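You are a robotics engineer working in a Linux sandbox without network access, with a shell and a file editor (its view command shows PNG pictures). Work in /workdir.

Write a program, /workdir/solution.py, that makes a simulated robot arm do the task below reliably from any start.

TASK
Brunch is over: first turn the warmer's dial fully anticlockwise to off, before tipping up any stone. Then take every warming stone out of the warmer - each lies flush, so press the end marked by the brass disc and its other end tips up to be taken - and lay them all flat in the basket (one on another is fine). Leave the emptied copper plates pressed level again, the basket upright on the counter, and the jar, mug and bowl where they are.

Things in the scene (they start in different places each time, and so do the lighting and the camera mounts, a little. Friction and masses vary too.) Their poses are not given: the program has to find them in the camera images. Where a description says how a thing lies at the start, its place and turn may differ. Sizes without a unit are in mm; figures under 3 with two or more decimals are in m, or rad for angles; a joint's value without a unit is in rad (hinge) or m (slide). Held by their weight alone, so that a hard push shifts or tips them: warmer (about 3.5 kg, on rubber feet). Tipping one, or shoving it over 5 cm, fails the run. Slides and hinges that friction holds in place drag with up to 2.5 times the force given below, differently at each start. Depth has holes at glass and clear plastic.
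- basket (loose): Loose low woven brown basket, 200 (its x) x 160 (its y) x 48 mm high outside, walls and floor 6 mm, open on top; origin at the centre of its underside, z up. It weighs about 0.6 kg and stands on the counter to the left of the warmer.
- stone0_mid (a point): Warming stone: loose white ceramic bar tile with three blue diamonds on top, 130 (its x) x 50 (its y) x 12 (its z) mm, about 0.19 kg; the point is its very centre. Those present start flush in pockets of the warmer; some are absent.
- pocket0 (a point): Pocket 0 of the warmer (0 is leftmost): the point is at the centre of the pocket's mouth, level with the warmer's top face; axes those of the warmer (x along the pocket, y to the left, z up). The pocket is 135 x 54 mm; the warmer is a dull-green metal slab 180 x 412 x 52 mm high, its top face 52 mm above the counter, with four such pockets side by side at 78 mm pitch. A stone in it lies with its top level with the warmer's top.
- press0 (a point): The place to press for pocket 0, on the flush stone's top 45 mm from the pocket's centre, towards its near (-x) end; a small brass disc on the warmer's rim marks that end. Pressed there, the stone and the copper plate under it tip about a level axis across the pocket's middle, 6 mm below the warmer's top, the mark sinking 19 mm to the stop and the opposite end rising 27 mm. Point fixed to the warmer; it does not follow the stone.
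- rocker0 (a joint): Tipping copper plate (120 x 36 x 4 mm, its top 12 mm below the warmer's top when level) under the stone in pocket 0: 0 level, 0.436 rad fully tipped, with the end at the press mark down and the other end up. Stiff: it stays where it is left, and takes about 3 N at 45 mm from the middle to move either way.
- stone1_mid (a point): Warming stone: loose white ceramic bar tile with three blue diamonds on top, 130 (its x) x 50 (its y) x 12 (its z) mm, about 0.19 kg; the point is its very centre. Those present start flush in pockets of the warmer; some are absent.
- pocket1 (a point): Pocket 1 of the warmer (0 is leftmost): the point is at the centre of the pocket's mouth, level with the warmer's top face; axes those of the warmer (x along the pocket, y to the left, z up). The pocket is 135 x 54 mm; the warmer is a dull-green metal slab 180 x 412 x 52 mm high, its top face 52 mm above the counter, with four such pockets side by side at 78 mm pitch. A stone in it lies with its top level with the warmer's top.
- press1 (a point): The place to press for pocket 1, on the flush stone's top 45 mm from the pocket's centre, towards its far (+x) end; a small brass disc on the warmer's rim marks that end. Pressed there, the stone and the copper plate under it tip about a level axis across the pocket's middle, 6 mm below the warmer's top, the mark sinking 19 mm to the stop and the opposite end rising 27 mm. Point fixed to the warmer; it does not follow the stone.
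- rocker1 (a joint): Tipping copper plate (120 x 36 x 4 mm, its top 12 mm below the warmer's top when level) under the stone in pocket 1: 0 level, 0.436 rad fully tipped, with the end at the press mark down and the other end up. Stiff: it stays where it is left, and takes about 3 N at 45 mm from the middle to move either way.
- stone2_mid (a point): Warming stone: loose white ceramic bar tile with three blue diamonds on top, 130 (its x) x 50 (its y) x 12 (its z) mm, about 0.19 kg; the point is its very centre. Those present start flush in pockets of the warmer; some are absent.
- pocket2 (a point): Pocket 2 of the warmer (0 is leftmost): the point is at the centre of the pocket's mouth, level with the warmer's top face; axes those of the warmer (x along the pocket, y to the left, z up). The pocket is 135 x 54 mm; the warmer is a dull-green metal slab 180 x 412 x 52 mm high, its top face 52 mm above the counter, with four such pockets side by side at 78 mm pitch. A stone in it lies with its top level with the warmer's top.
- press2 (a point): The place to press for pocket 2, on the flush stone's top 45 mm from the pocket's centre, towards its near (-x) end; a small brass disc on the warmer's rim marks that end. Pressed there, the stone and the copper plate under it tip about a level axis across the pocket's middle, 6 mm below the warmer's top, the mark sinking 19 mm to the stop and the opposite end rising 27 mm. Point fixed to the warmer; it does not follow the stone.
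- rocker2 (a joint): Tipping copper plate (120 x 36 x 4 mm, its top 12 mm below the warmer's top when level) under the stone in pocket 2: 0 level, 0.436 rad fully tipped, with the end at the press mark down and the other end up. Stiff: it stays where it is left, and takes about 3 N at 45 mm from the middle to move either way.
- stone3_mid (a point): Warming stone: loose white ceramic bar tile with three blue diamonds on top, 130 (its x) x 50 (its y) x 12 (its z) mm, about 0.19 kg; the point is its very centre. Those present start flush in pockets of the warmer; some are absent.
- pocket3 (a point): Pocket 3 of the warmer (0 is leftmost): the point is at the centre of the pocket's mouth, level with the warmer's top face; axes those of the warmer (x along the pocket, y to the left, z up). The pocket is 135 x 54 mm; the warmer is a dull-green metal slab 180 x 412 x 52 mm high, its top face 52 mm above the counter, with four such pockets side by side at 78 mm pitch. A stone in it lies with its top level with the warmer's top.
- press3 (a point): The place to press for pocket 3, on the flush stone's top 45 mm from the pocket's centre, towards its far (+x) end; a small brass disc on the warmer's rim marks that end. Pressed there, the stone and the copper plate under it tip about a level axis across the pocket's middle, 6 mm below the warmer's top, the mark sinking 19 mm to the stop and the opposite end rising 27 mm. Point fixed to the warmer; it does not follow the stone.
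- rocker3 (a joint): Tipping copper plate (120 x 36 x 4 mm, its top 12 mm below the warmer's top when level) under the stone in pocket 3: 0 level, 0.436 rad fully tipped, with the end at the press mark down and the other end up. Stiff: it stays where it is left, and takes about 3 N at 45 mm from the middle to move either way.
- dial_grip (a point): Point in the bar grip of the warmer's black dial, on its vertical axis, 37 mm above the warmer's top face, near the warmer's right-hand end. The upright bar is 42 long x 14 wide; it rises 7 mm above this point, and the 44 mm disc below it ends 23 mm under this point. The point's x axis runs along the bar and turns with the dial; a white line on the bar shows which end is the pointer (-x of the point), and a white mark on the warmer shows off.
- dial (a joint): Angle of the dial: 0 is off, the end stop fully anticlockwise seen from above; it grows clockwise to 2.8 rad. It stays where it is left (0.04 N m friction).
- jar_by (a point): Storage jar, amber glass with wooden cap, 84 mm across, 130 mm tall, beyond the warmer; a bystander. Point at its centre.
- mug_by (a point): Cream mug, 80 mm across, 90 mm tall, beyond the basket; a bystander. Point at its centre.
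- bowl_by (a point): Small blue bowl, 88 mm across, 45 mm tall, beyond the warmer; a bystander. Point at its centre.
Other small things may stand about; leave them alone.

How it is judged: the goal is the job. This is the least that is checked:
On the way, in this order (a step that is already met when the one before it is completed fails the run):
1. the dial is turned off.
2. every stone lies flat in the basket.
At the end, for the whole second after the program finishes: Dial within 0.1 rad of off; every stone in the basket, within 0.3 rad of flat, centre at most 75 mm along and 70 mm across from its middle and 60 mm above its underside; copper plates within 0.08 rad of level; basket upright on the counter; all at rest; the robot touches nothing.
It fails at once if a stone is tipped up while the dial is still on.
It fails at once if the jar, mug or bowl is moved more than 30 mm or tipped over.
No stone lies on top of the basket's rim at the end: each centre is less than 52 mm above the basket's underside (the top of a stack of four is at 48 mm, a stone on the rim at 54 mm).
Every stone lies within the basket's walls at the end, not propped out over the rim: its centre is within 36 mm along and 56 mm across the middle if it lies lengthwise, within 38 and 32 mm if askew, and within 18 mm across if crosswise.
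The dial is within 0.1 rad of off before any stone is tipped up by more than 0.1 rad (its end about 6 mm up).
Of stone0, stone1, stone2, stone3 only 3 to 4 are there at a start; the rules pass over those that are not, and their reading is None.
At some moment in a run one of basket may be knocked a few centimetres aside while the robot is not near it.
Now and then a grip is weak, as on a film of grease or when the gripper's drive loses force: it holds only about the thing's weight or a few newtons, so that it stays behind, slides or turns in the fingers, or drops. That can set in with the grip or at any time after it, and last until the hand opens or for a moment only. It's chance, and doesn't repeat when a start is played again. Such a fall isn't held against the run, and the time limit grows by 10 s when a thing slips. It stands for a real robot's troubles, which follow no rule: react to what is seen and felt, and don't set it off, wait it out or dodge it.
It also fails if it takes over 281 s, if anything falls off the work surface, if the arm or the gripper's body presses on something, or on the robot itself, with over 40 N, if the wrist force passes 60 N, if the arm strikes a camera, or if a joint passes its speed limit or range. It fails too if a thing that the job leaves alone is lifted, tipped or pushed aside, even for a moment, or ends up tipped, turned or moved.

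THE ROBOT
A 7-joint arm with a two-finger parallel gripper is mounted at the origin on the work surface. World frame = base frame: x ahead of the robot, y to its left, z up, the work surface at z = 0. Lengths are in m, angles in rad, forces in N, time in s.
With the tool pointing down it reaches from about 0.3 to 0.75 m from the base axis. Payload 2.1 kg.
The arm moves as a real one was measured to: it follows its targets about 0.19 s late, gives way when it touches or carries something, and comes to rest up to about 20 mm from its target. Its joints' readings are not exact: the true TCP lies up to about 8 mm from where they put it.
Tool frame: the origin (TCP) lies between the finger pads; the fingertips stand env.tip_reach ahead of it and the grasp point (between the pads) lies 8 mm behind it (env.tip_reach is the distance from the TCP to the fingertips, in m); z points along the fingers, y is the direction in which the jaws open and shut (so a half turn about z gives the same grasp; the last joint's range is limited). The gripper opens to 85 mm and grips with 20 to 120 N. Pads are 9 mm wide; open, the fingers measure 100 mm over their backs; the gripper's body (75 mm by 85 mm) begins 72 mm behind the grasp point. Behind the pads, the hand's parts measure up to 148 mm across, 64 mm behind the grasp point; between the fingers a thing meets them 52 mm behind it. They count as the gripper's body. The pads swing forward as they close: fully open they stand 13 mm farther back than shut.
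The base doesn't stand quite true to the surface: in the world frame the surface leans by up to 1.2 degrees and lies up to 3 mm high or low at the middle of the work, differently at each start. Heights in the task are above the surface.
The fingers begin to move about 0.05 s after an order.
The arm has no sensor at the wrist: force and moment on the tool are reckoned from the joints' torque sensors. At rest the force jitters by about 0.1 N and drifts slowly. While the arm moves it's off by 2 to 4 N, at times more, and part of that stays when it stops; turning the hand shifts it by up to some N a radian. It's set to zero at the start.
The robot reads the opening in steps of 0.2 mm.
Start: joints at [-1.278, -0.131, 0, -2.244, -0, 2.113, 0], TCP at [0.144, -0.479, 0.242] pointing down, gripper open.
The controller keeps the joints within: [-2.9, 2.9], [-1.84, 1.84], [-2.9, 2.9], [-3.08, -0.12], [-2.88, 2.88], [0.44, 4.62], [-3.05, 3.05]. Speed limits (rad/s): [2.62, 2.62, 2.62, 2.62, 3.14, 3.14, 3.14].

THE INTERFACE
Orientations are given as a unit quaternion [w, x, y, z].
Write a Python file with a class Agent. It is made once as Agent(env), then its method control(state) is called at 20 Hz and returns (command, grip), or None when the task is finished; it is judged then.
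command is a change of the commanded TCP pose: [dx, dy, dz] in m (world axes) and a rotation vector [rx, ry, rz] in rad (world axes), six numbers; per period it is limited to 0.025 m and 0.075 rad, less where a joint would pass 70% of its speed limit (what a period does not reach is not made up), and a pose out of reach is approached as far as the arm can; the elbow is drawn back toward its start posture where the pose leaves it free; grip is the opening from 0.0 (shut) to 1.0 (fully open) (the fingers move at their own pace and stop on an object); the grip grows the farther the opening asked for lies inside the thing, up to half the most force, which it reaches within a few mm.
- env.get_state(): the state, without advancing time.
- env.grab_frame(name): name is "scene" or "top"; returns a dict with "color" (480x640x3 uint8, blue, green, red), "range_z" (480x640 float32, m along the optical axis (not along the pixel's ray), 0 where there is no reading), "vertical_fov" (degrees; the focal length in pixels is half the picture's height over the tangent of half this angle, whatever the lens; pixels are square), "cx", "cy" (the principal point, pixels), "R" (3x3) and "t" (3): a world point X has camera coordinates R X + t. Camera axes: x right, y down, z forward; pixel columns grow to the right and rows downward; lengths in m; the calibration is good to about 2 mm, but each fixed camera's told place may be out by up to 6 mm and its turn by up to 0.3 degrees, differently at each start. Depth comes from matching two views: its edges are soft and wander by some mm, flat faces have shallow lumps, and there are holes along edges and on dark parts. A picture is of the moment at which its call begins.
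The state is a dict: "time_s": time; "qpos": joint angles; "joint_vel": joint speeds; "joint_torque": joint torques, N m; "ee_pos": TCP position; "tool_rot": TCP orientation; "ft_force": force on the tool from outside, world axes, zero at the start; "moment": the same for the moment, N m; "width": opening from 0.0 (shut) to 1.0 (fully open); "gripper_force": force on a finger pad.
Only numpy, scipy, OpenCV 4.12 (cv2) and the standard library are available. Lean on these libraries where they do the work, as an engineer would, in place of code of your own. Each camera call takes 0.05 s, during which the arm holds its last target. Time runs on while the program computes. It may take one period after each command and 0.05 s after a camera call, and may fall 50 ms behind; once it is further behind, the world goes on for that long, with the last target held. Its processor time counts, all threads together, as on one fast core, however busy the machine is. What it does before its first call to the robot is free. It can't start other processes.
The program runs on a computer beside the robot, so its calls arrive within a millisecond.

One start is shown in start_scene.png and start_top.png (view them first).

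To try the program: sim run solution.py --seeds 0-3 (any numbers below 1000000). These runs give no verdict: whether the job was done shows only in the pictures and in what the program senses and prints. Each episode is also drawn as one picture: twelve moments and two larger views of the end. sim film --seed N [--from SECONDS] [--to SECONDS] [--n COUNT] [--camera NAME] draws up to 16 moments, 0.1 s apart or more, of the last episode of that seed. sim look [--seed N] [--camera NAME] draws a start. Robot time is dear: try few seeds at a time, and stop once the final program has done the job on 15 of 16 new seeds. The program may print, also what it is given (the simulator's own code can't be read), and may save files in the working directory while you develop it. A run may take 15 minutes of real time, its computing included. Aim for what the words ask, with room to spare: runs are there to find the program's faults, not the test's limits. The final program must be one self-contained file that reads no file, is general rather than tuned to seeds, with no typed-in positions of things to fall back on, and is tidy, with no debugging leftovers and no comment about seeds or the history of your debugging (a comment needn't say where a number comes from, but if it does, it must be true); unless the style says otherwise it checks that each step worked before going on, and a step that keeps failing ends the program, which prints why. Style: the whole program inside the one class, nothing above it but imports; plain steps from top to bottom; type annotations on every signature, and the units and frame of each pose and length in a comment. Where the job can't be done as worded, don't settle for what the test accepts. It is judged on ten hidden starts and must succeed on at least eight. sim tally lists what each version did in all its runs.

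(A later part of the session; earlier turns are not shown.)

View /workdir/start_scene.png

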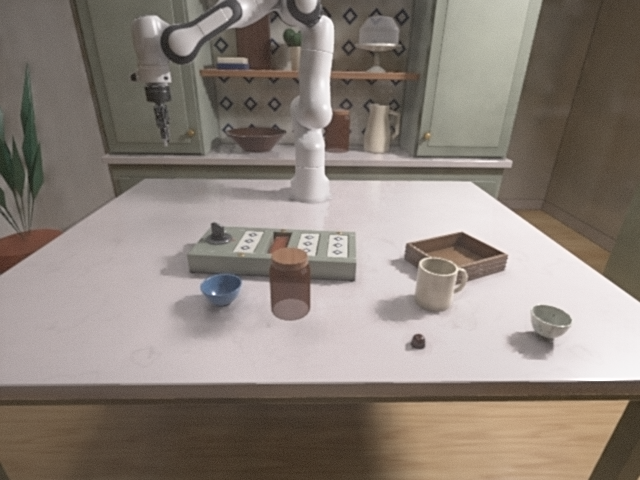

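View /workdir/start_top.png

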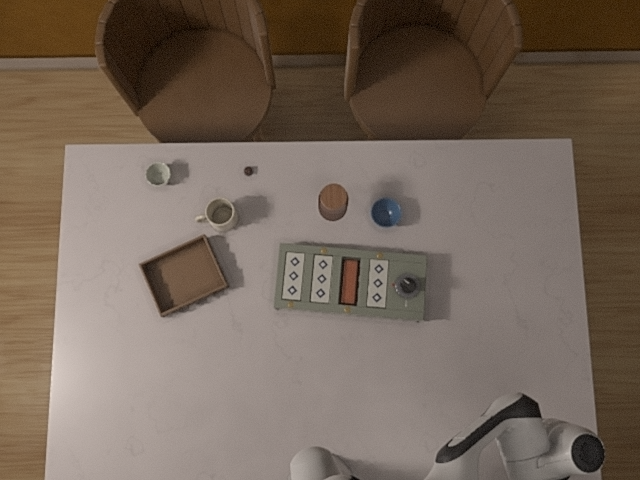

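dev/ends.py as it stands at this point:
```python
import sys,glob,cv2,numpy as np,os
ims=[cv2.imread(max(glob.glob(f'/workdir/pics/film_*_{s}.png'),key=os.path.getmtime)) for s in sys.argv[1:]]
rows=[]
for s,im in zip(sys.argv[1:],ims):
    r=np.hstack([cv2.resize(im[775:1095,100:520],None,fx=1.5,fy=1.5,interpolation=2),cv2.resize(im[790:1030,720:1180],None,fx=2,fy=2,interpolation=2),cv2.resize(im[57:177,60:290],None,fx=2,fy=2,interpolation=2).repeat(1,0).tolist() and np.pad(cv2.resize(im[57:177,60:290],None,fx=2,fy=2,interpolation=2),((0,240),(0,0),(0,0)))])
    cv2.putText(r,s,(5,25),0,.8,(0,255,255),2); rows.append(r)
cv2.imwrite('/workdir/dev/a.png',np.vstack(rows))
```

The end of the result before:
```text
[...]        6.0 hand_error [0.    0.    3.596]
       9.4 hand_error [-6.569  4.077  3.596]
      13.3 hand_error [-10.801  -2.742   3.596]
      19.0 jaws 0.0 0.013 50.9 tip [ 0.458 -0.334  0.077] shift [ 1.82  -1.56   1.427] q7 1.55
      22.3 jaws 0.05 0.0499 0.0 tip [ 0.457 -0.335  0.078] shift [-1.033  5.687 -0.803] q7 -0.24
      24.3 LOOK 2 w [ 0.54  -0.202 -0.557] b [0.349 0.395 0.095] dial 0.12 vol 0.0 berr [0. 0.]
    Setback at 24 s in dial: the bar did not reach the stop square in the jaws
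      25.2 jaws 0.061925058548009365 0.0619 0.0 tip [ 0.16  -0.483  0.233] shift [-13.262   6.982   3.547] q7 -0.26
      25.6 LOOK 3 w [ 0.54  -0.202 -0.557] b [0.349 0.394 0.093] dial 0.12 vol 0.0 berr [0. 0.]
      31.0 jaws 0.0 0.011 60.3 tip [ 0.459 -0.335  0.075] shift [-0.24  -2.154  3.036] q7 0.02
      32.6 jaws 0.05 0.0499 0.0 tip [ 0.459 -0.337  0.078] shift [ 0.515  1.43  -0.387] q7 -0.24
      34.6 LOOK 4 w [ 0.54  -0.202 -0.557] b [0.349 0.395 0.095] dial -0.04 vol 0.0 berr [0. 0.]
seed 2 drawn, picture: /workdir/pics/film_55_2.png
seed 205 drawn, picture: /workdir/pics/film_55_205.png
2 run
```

```bash
cd /workdir && sim film --seed 206 --from 57.5 --to 62 --n 8 --camera scene; sim film --seed 206 --from 113.5 --to 118 --n 8 --camera scene;  sim film --seed 207 --from 36 --to 50 --n 8 --camera scene
```

```text
picture: /workdir/pics/part_3_206.png
picture: /workdir/pics/part_4_206.png
picture: /workdir/pics/part_5_207.png
```

```bash
cd /workdir && python3 -c "
import cv2,numpy as np
I=[cv2.imread('pics/'+p) for p in ('part_3_206.png','part_4_206.png','part_5_207.png')]
print([i.shape for i in I])
rows=[]
for i,(x0,y0) in zip(I,((100,55),(70,55),(80,55))):
    T=[cv2.resize(i[r*225+y0:r*225+y0+100,c*300+x0:c*300+x0+120],None,fx=3.5,fy=3.5,interpolation=2) for r in range(2) for c in range(4)]
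    rows+=[np.hstack(T[:4]),np.hstack(T[4:])]
cv2.imwrite('dev/a.png',np.vstack(rows))"
```

View /workdir/dev/a.png

```text
[(900, 1200, 3), (900, 1200, 3), (900, 1200, 3)]
```

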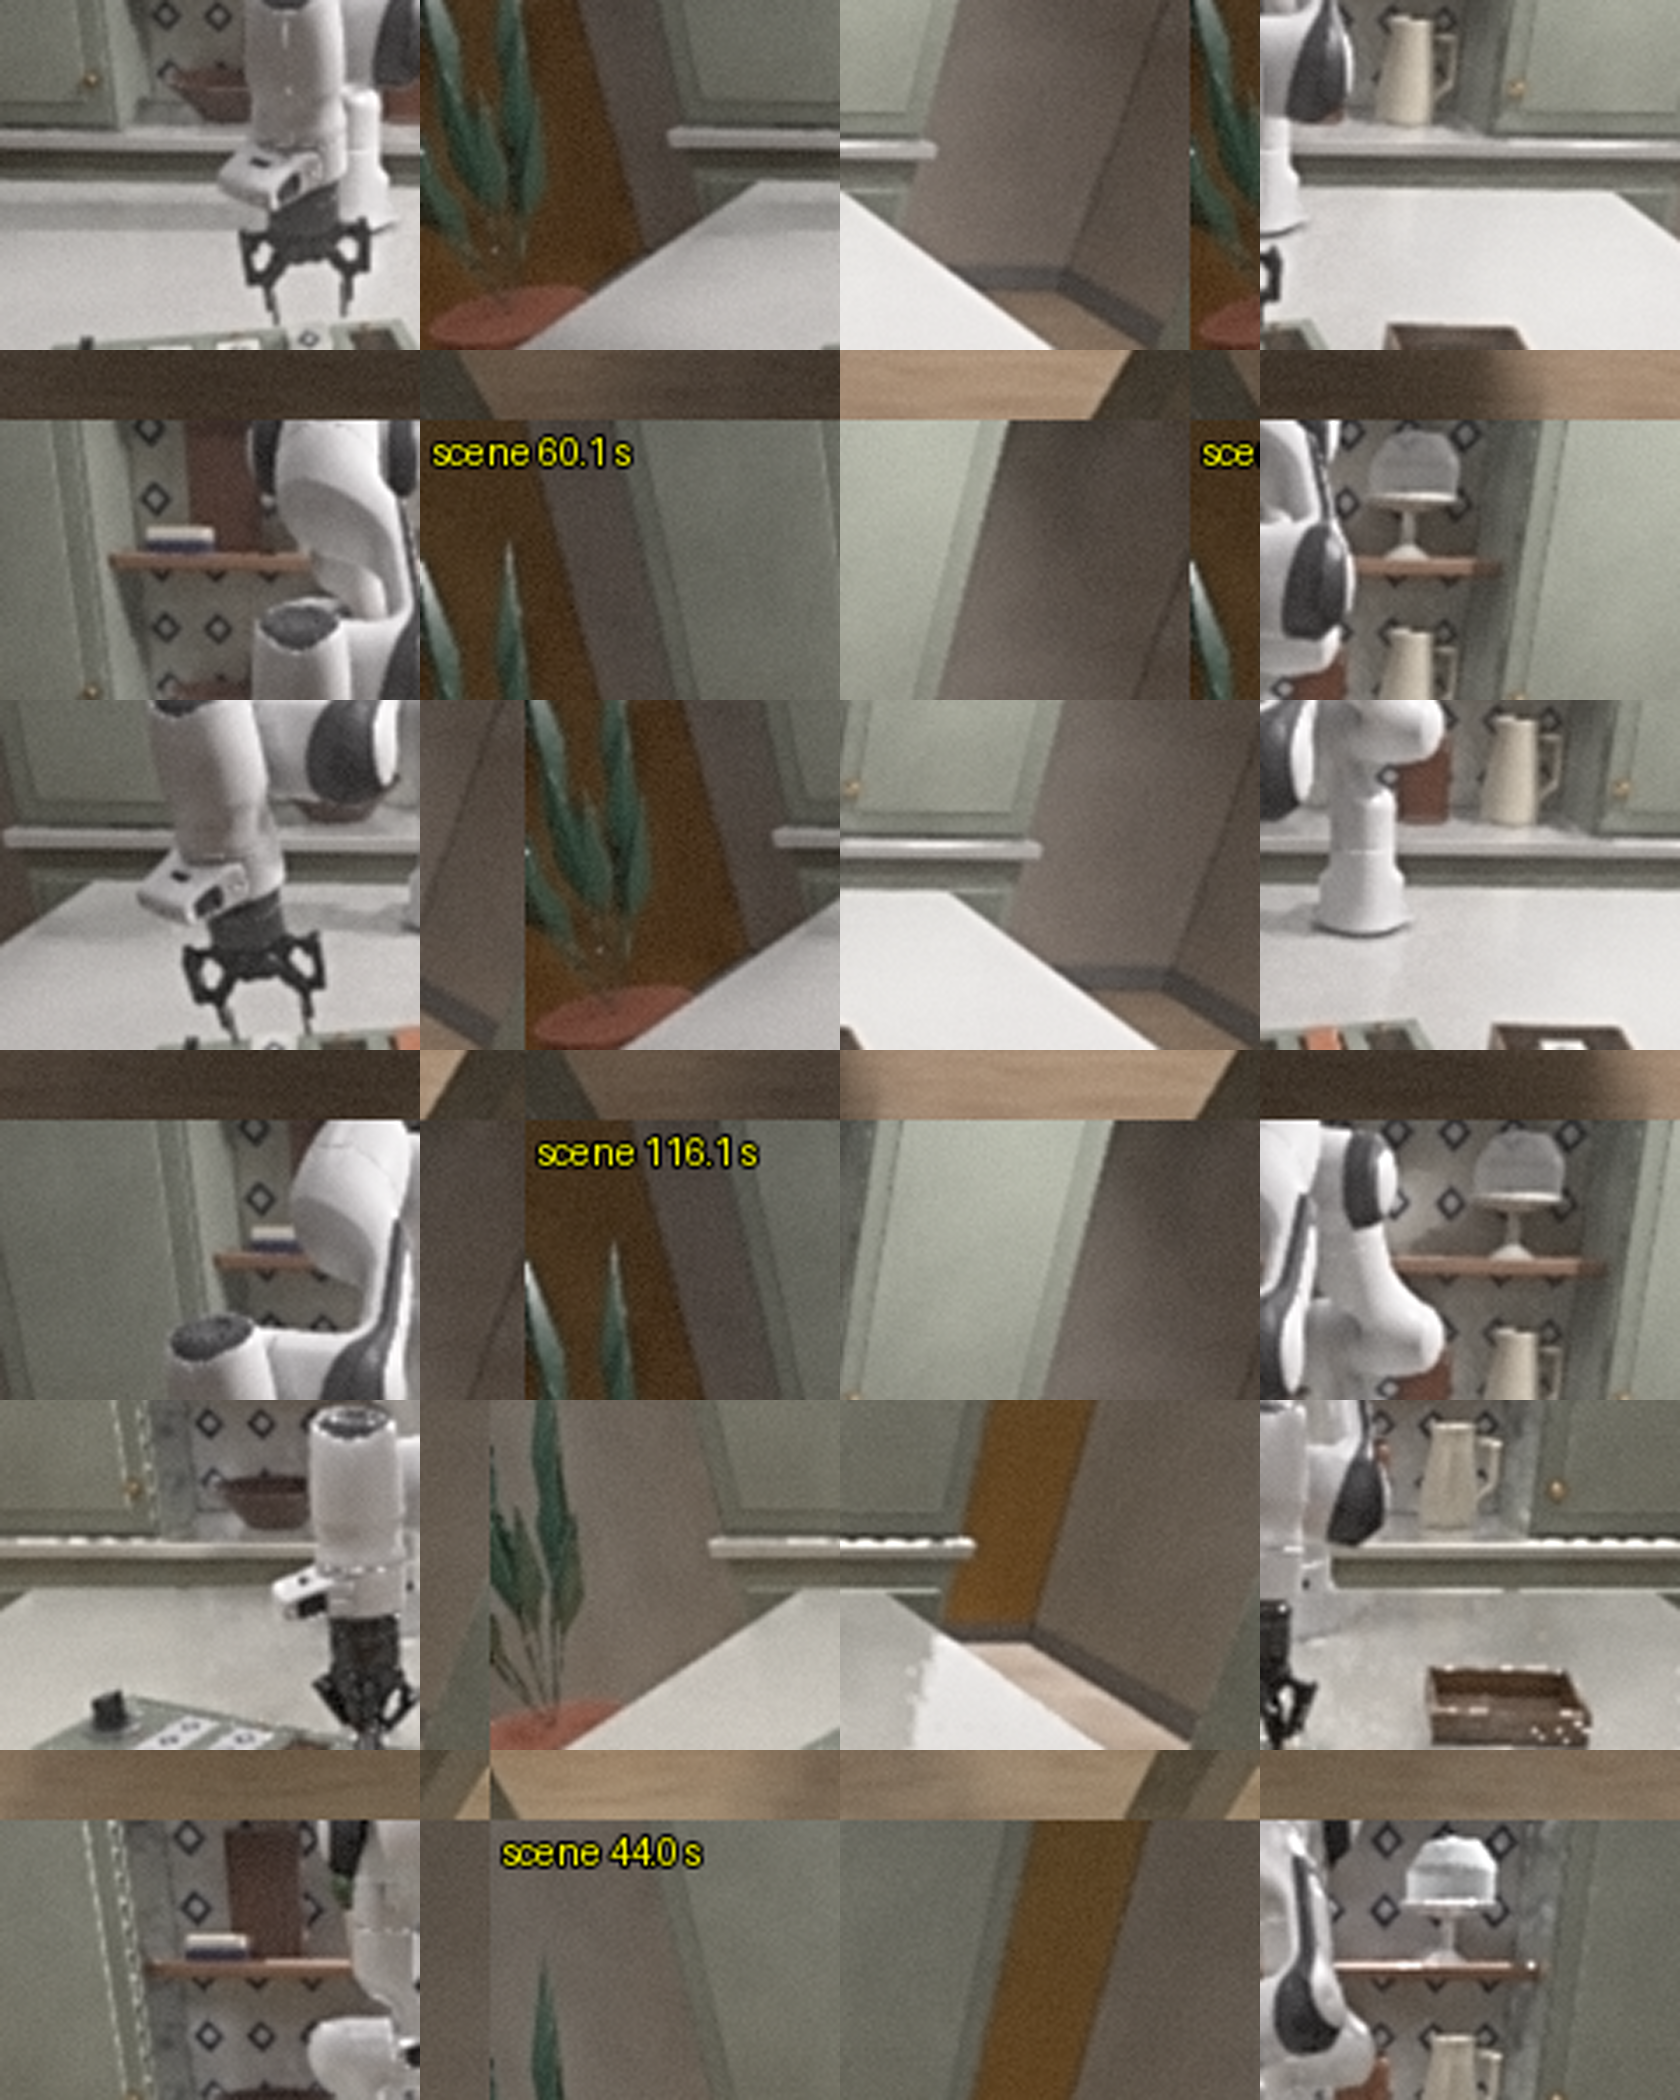

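```bash
cd /workdir && python3 -c "
import cv2,numpy as np
I=[cv2.imread('pics/'+p) for p in ('part_3_206.png','part_4_206.png','part_5_207.png')]
rows=[]
for i,(x0,y0) in zip(I,((125,85),(85,85),(140,85))):
    T=[cv2.resize(i[k//3*300+y0:k//3*300+y0+100,k%3*400+x0:k%3*400+x0+130],None,fx=3,fy=3,interpolation=2) for k in range(8)]
    rows+=[np.hstack(T[:4]),np.hstack(T[4:])]
cv2.imwrite('dev/a.png',np.vstack(rows))"
```

View /workdir/dev/a.png

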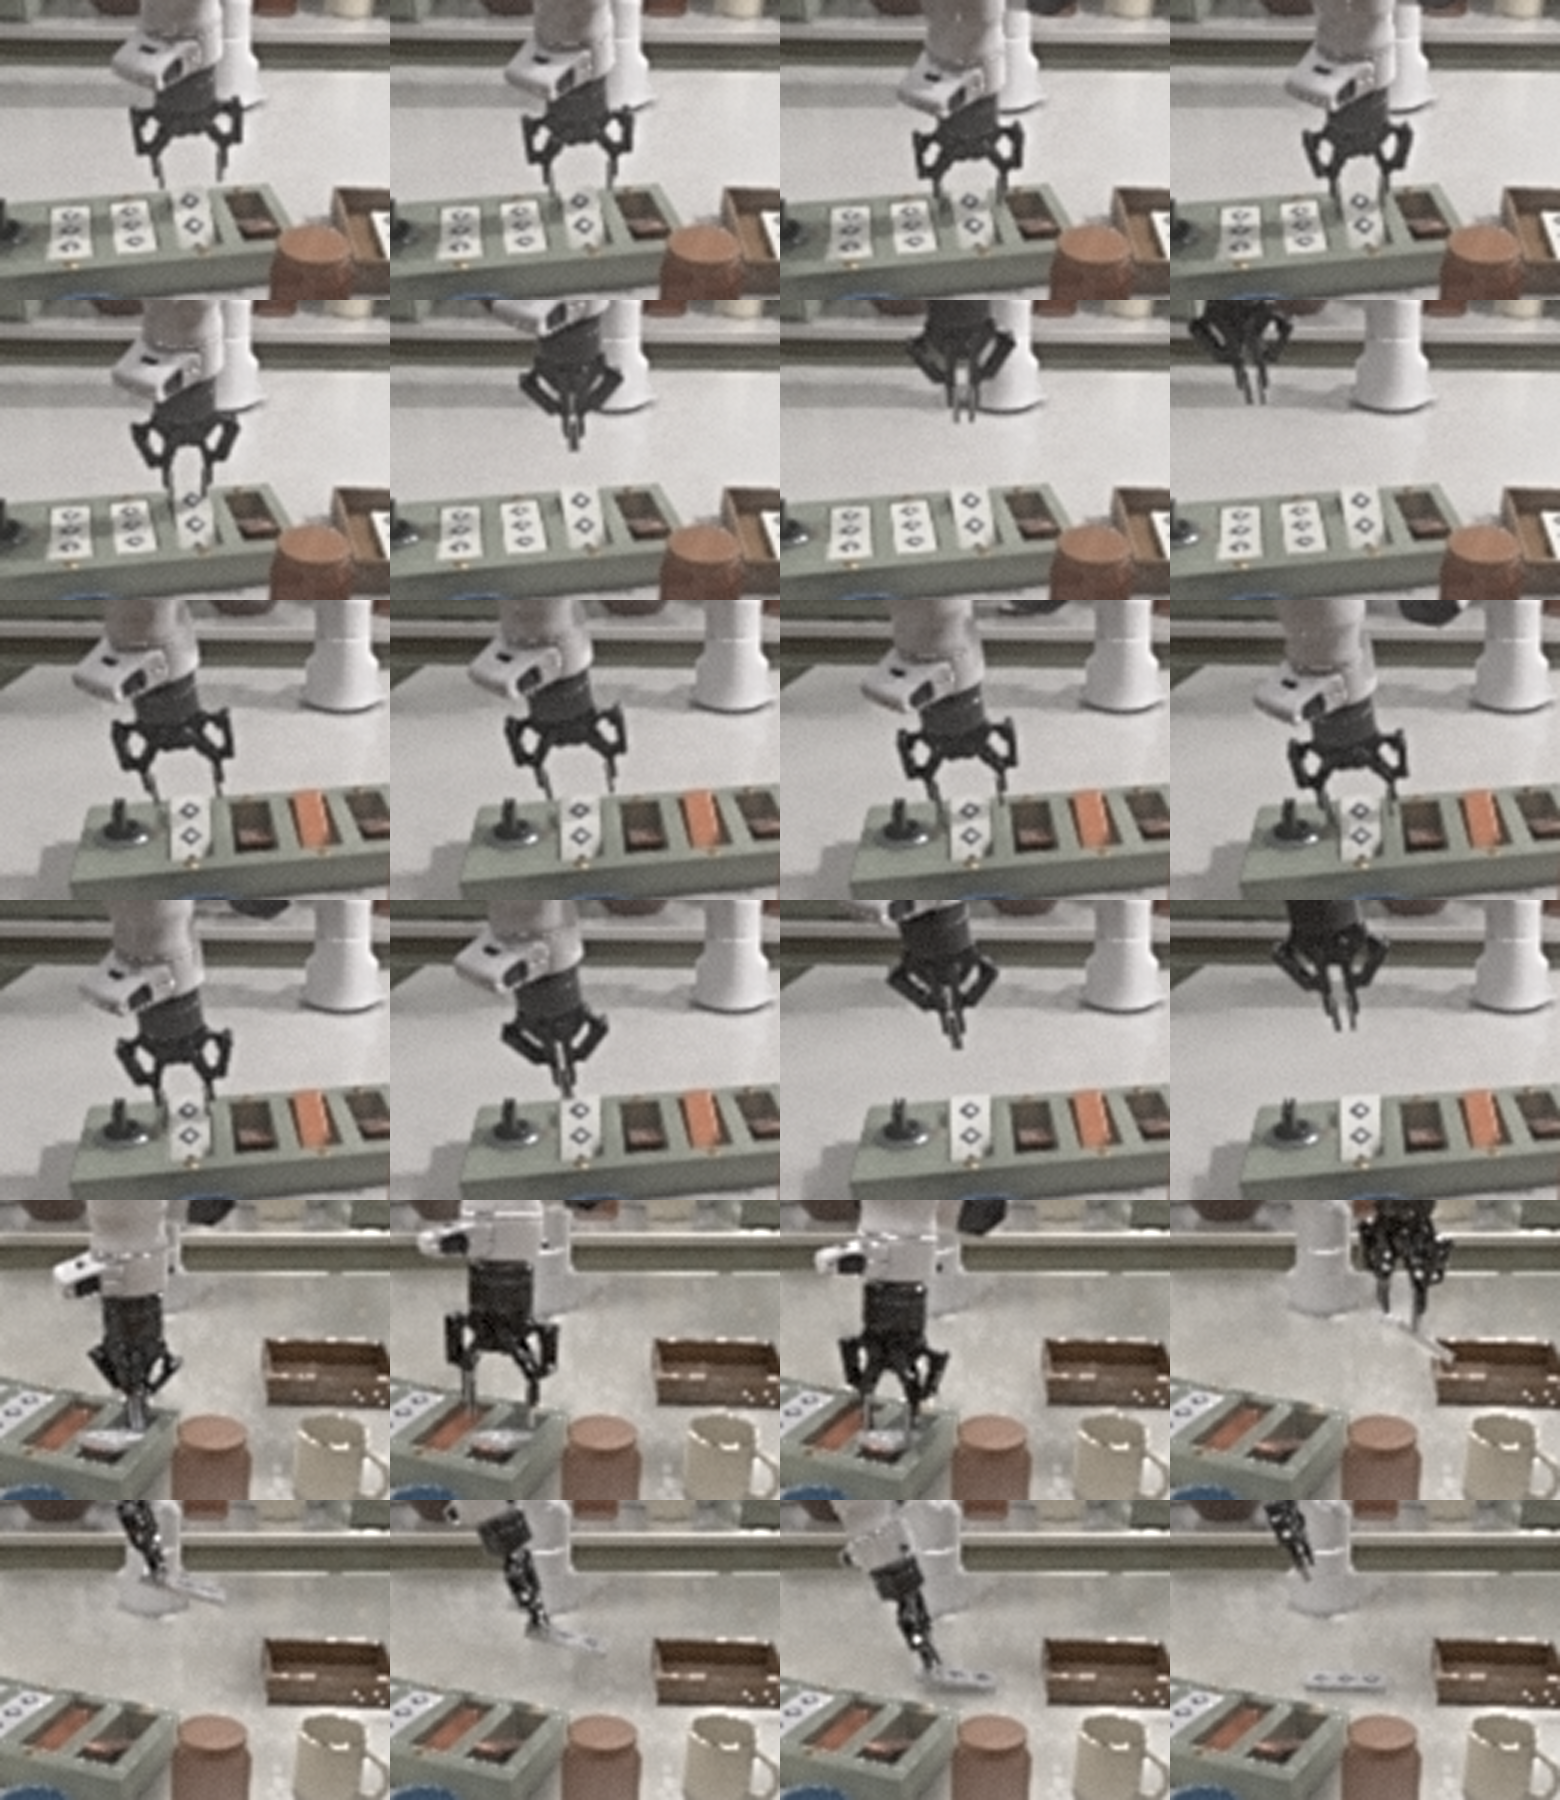

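```bash
cd /workdir && awk 'length>120' solution.py; md5sum solution.py; sed -i 's/,cv2.resize(im\[57:177,60:290\],None,fx=2,fy=2,interpolation=2).repeat(1,0).tolist() and np.pad/,np.pad/' dev/ends.py; sim run solution.py --seeds 208-211 2>&1 | grep -v drawn; python3 dev/ends.py 208 209 210 211
```

View /workdir/dev/a.png

```text
704cdf162d85124f00607726d3514ccd  solution.py
seed 208: ran (138.54 s, 0.49 s of it while the program computed)
  peaks (forces smoothed over 0.04 s; joint_speed as a share of its limit): {'wrist_N': 21.83, 'joint_speed': 0.66}
  printed:
    Done at 137 s
seed 209: ran (138.37 s, 0.47 s of it while the program computed)
  peaks (forces smoothed over 0.04 s; joint_speed as a share of its limit): {'wrist_N': 23.2, 'joint_speed': 0.49}
  printed:
    Done at 137 s
seed 210: ran (128.93 s, 0.38 s of it while the program computed)
  peaks (forces smoothed over 0.04 s; joint_speed as a share of its limit): {'wrist_N': 22.06, 'joint_speed': 0.44}
  printed:
    Setback at 62 s in moving a stone: the stone is not in the jaws, which are 0 mm apart
    Done at 127 s
seed 211: ran (135.31 s, 0.66 s of it while the program computed)
  peaks (forces smoothed over 0.04 s; joint_speed as a share of its limit): {'wrist_N': 20.37, 'joint_speed': 0.54}
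  printed:
    Done at 134 s
4 run
```

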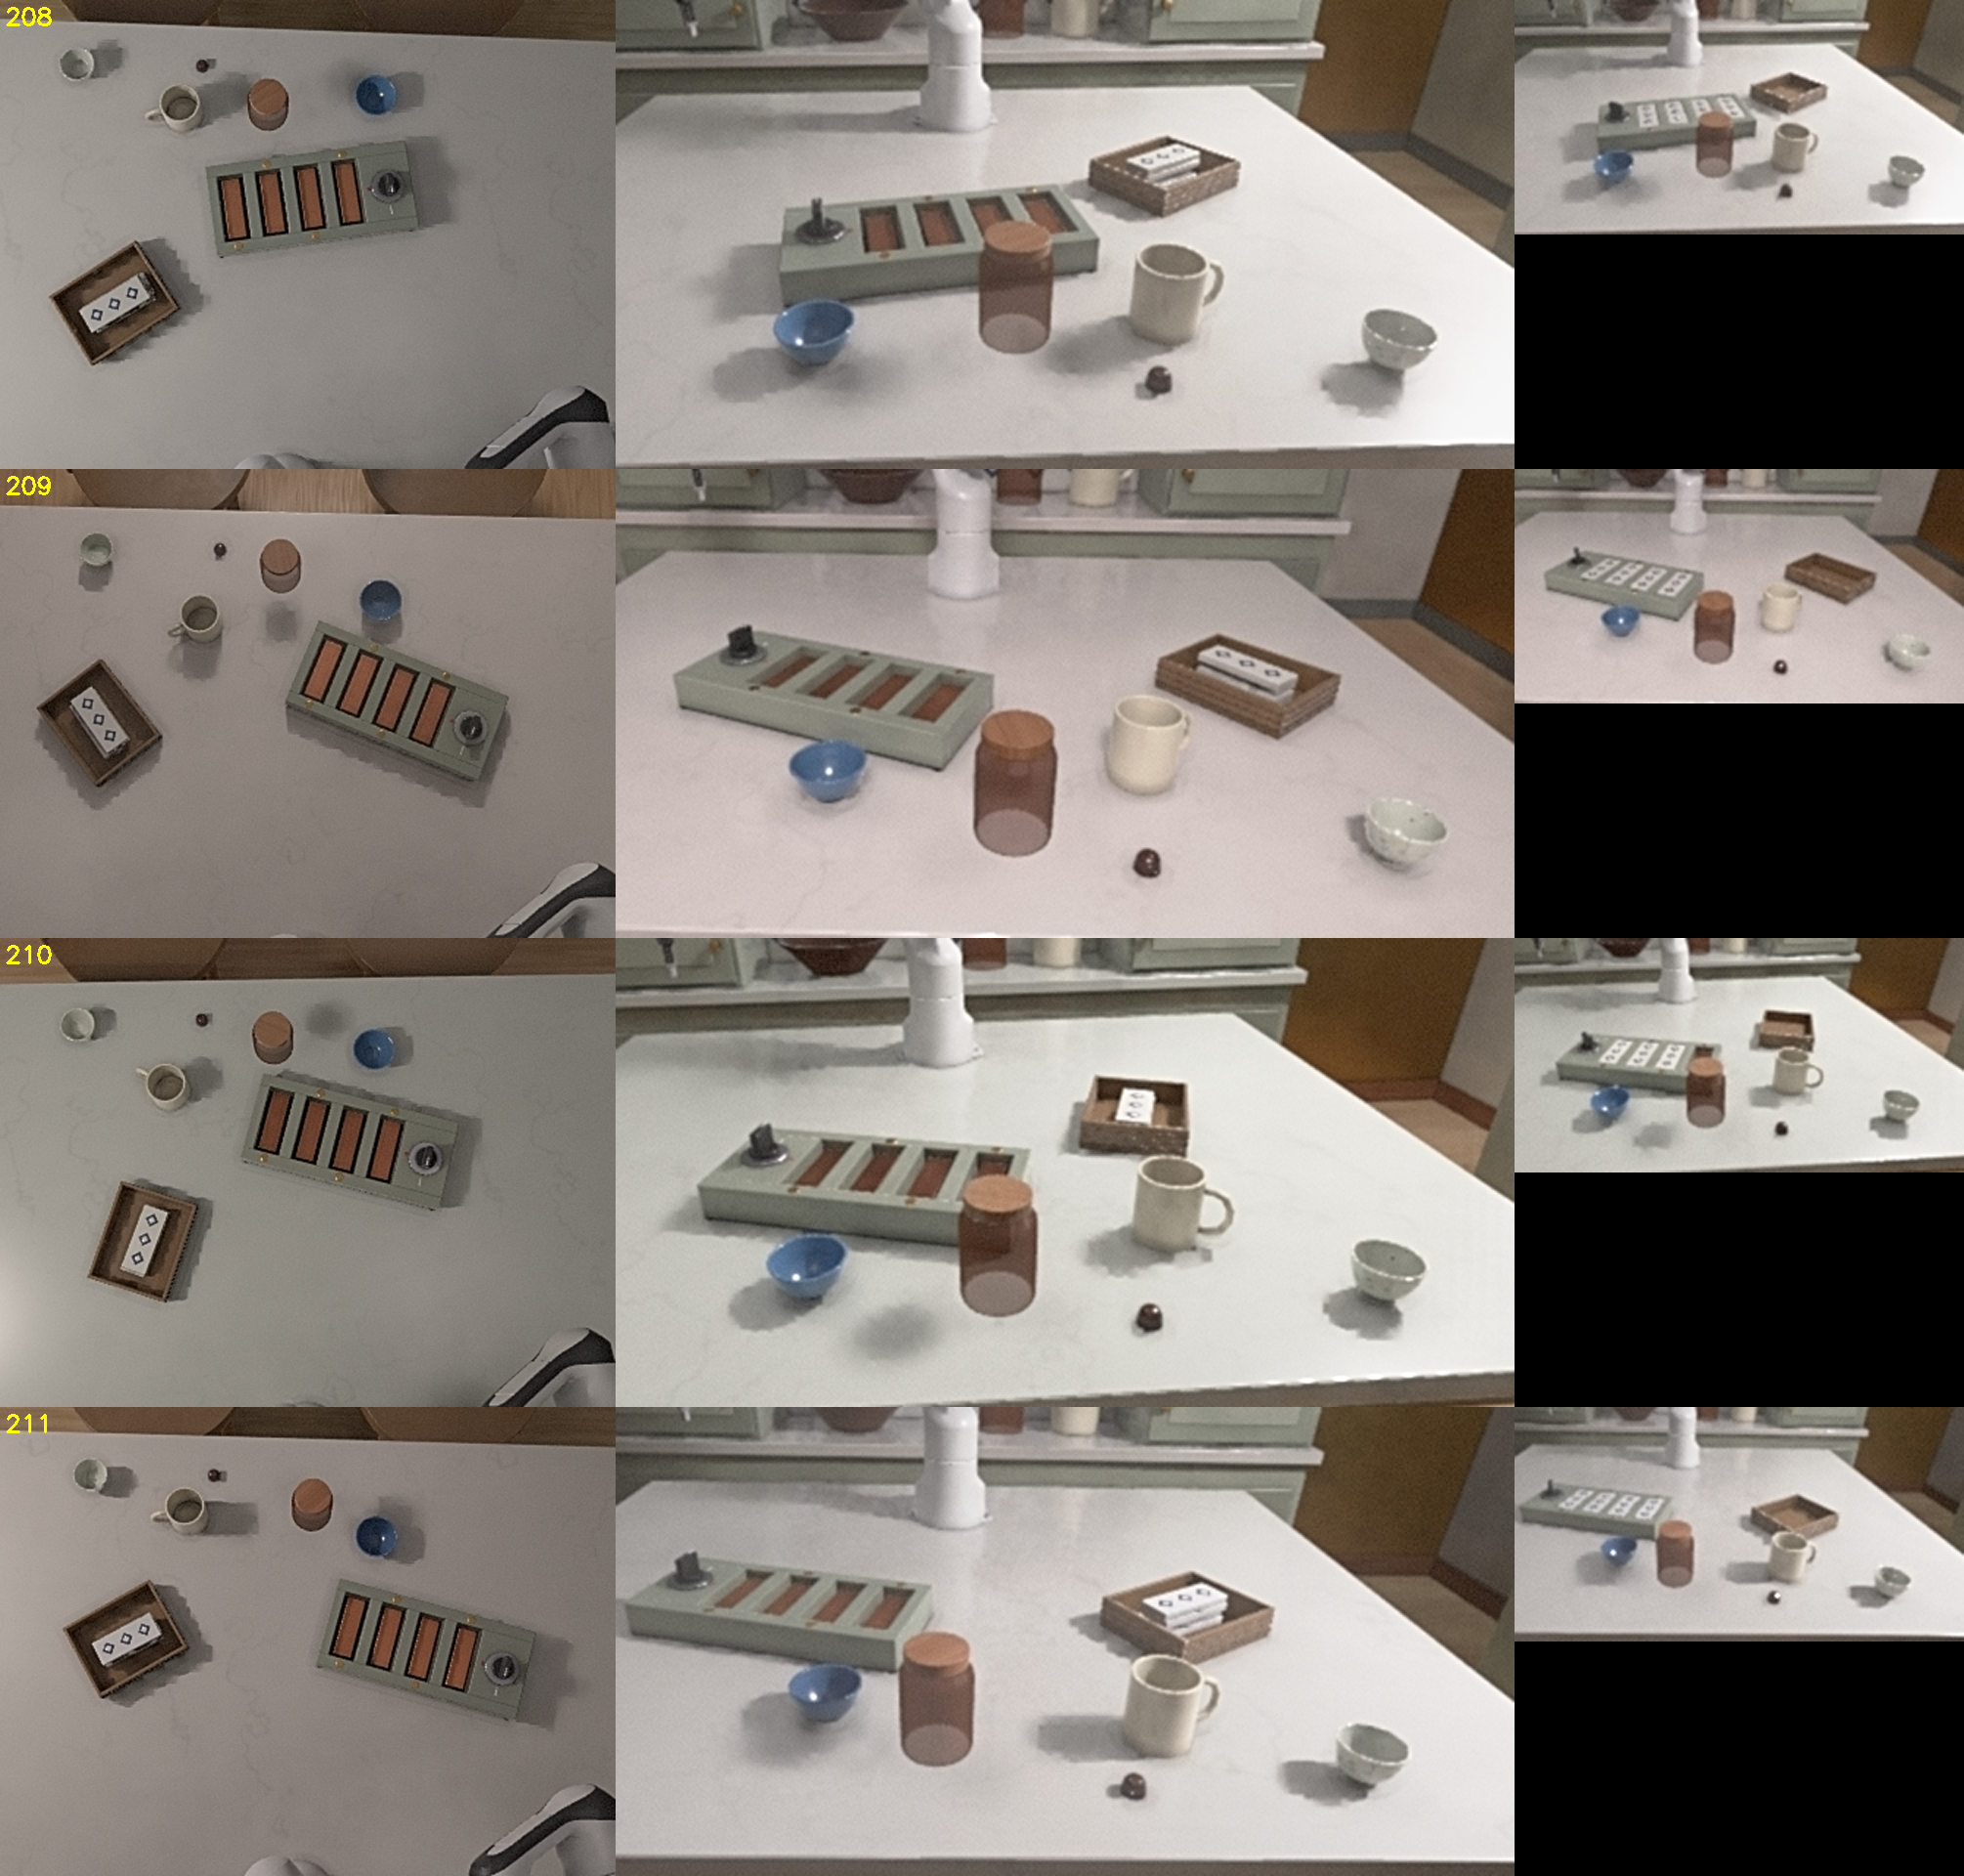

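```bash
cd /workdir && sim run solution.py --seeds 212-215 2>&1 | grep -v drawn; python3 dev/ends.py 212 213 214 215
```

View /workdir/dev/a.png

```text
seed 212: ran (113.53 s, 0.28 s of it while the program computed)
  peaks (forces smoothed over 0.04 s; joint_speed as a share of its limit): {'wrist_N': 20.36, 'joint_speed': 0.59}
  printed:
    Done at 112 s
seed 213: ran (155.27 s, 0.57 s of it while the program computed)
  peaks (forces smoothed over 0.04 s; joint_speed as a share of its limit): {'wrist_N': 22.07, 'joint_speed': 0.66}
  printed:
    Setback at 109 s in moving a stone: the stone is not in the jaws, which are 0 mm apart
    Done at 153 s
seed 214: ran (117.57 s, 0.53 s of it while the program computed)
  peaks (forces smoothed over 0.04 s; joint_speed as a share of its limit): {'wrist_N': 21.85, 'joint_speed': 0.46}
  printed:
    Done at 116 s
seed 215: ran (142.53 s, 0.73 s of it while the program computed)
  peaks (forces smoothed over 0.04 s; joint_speed as a share of its limit): {'wrist_N': 22.6, 'joint_speed': 0.57}
  printed:
    The basket has moved by 42 s
    Done at 141 s
4 run
```

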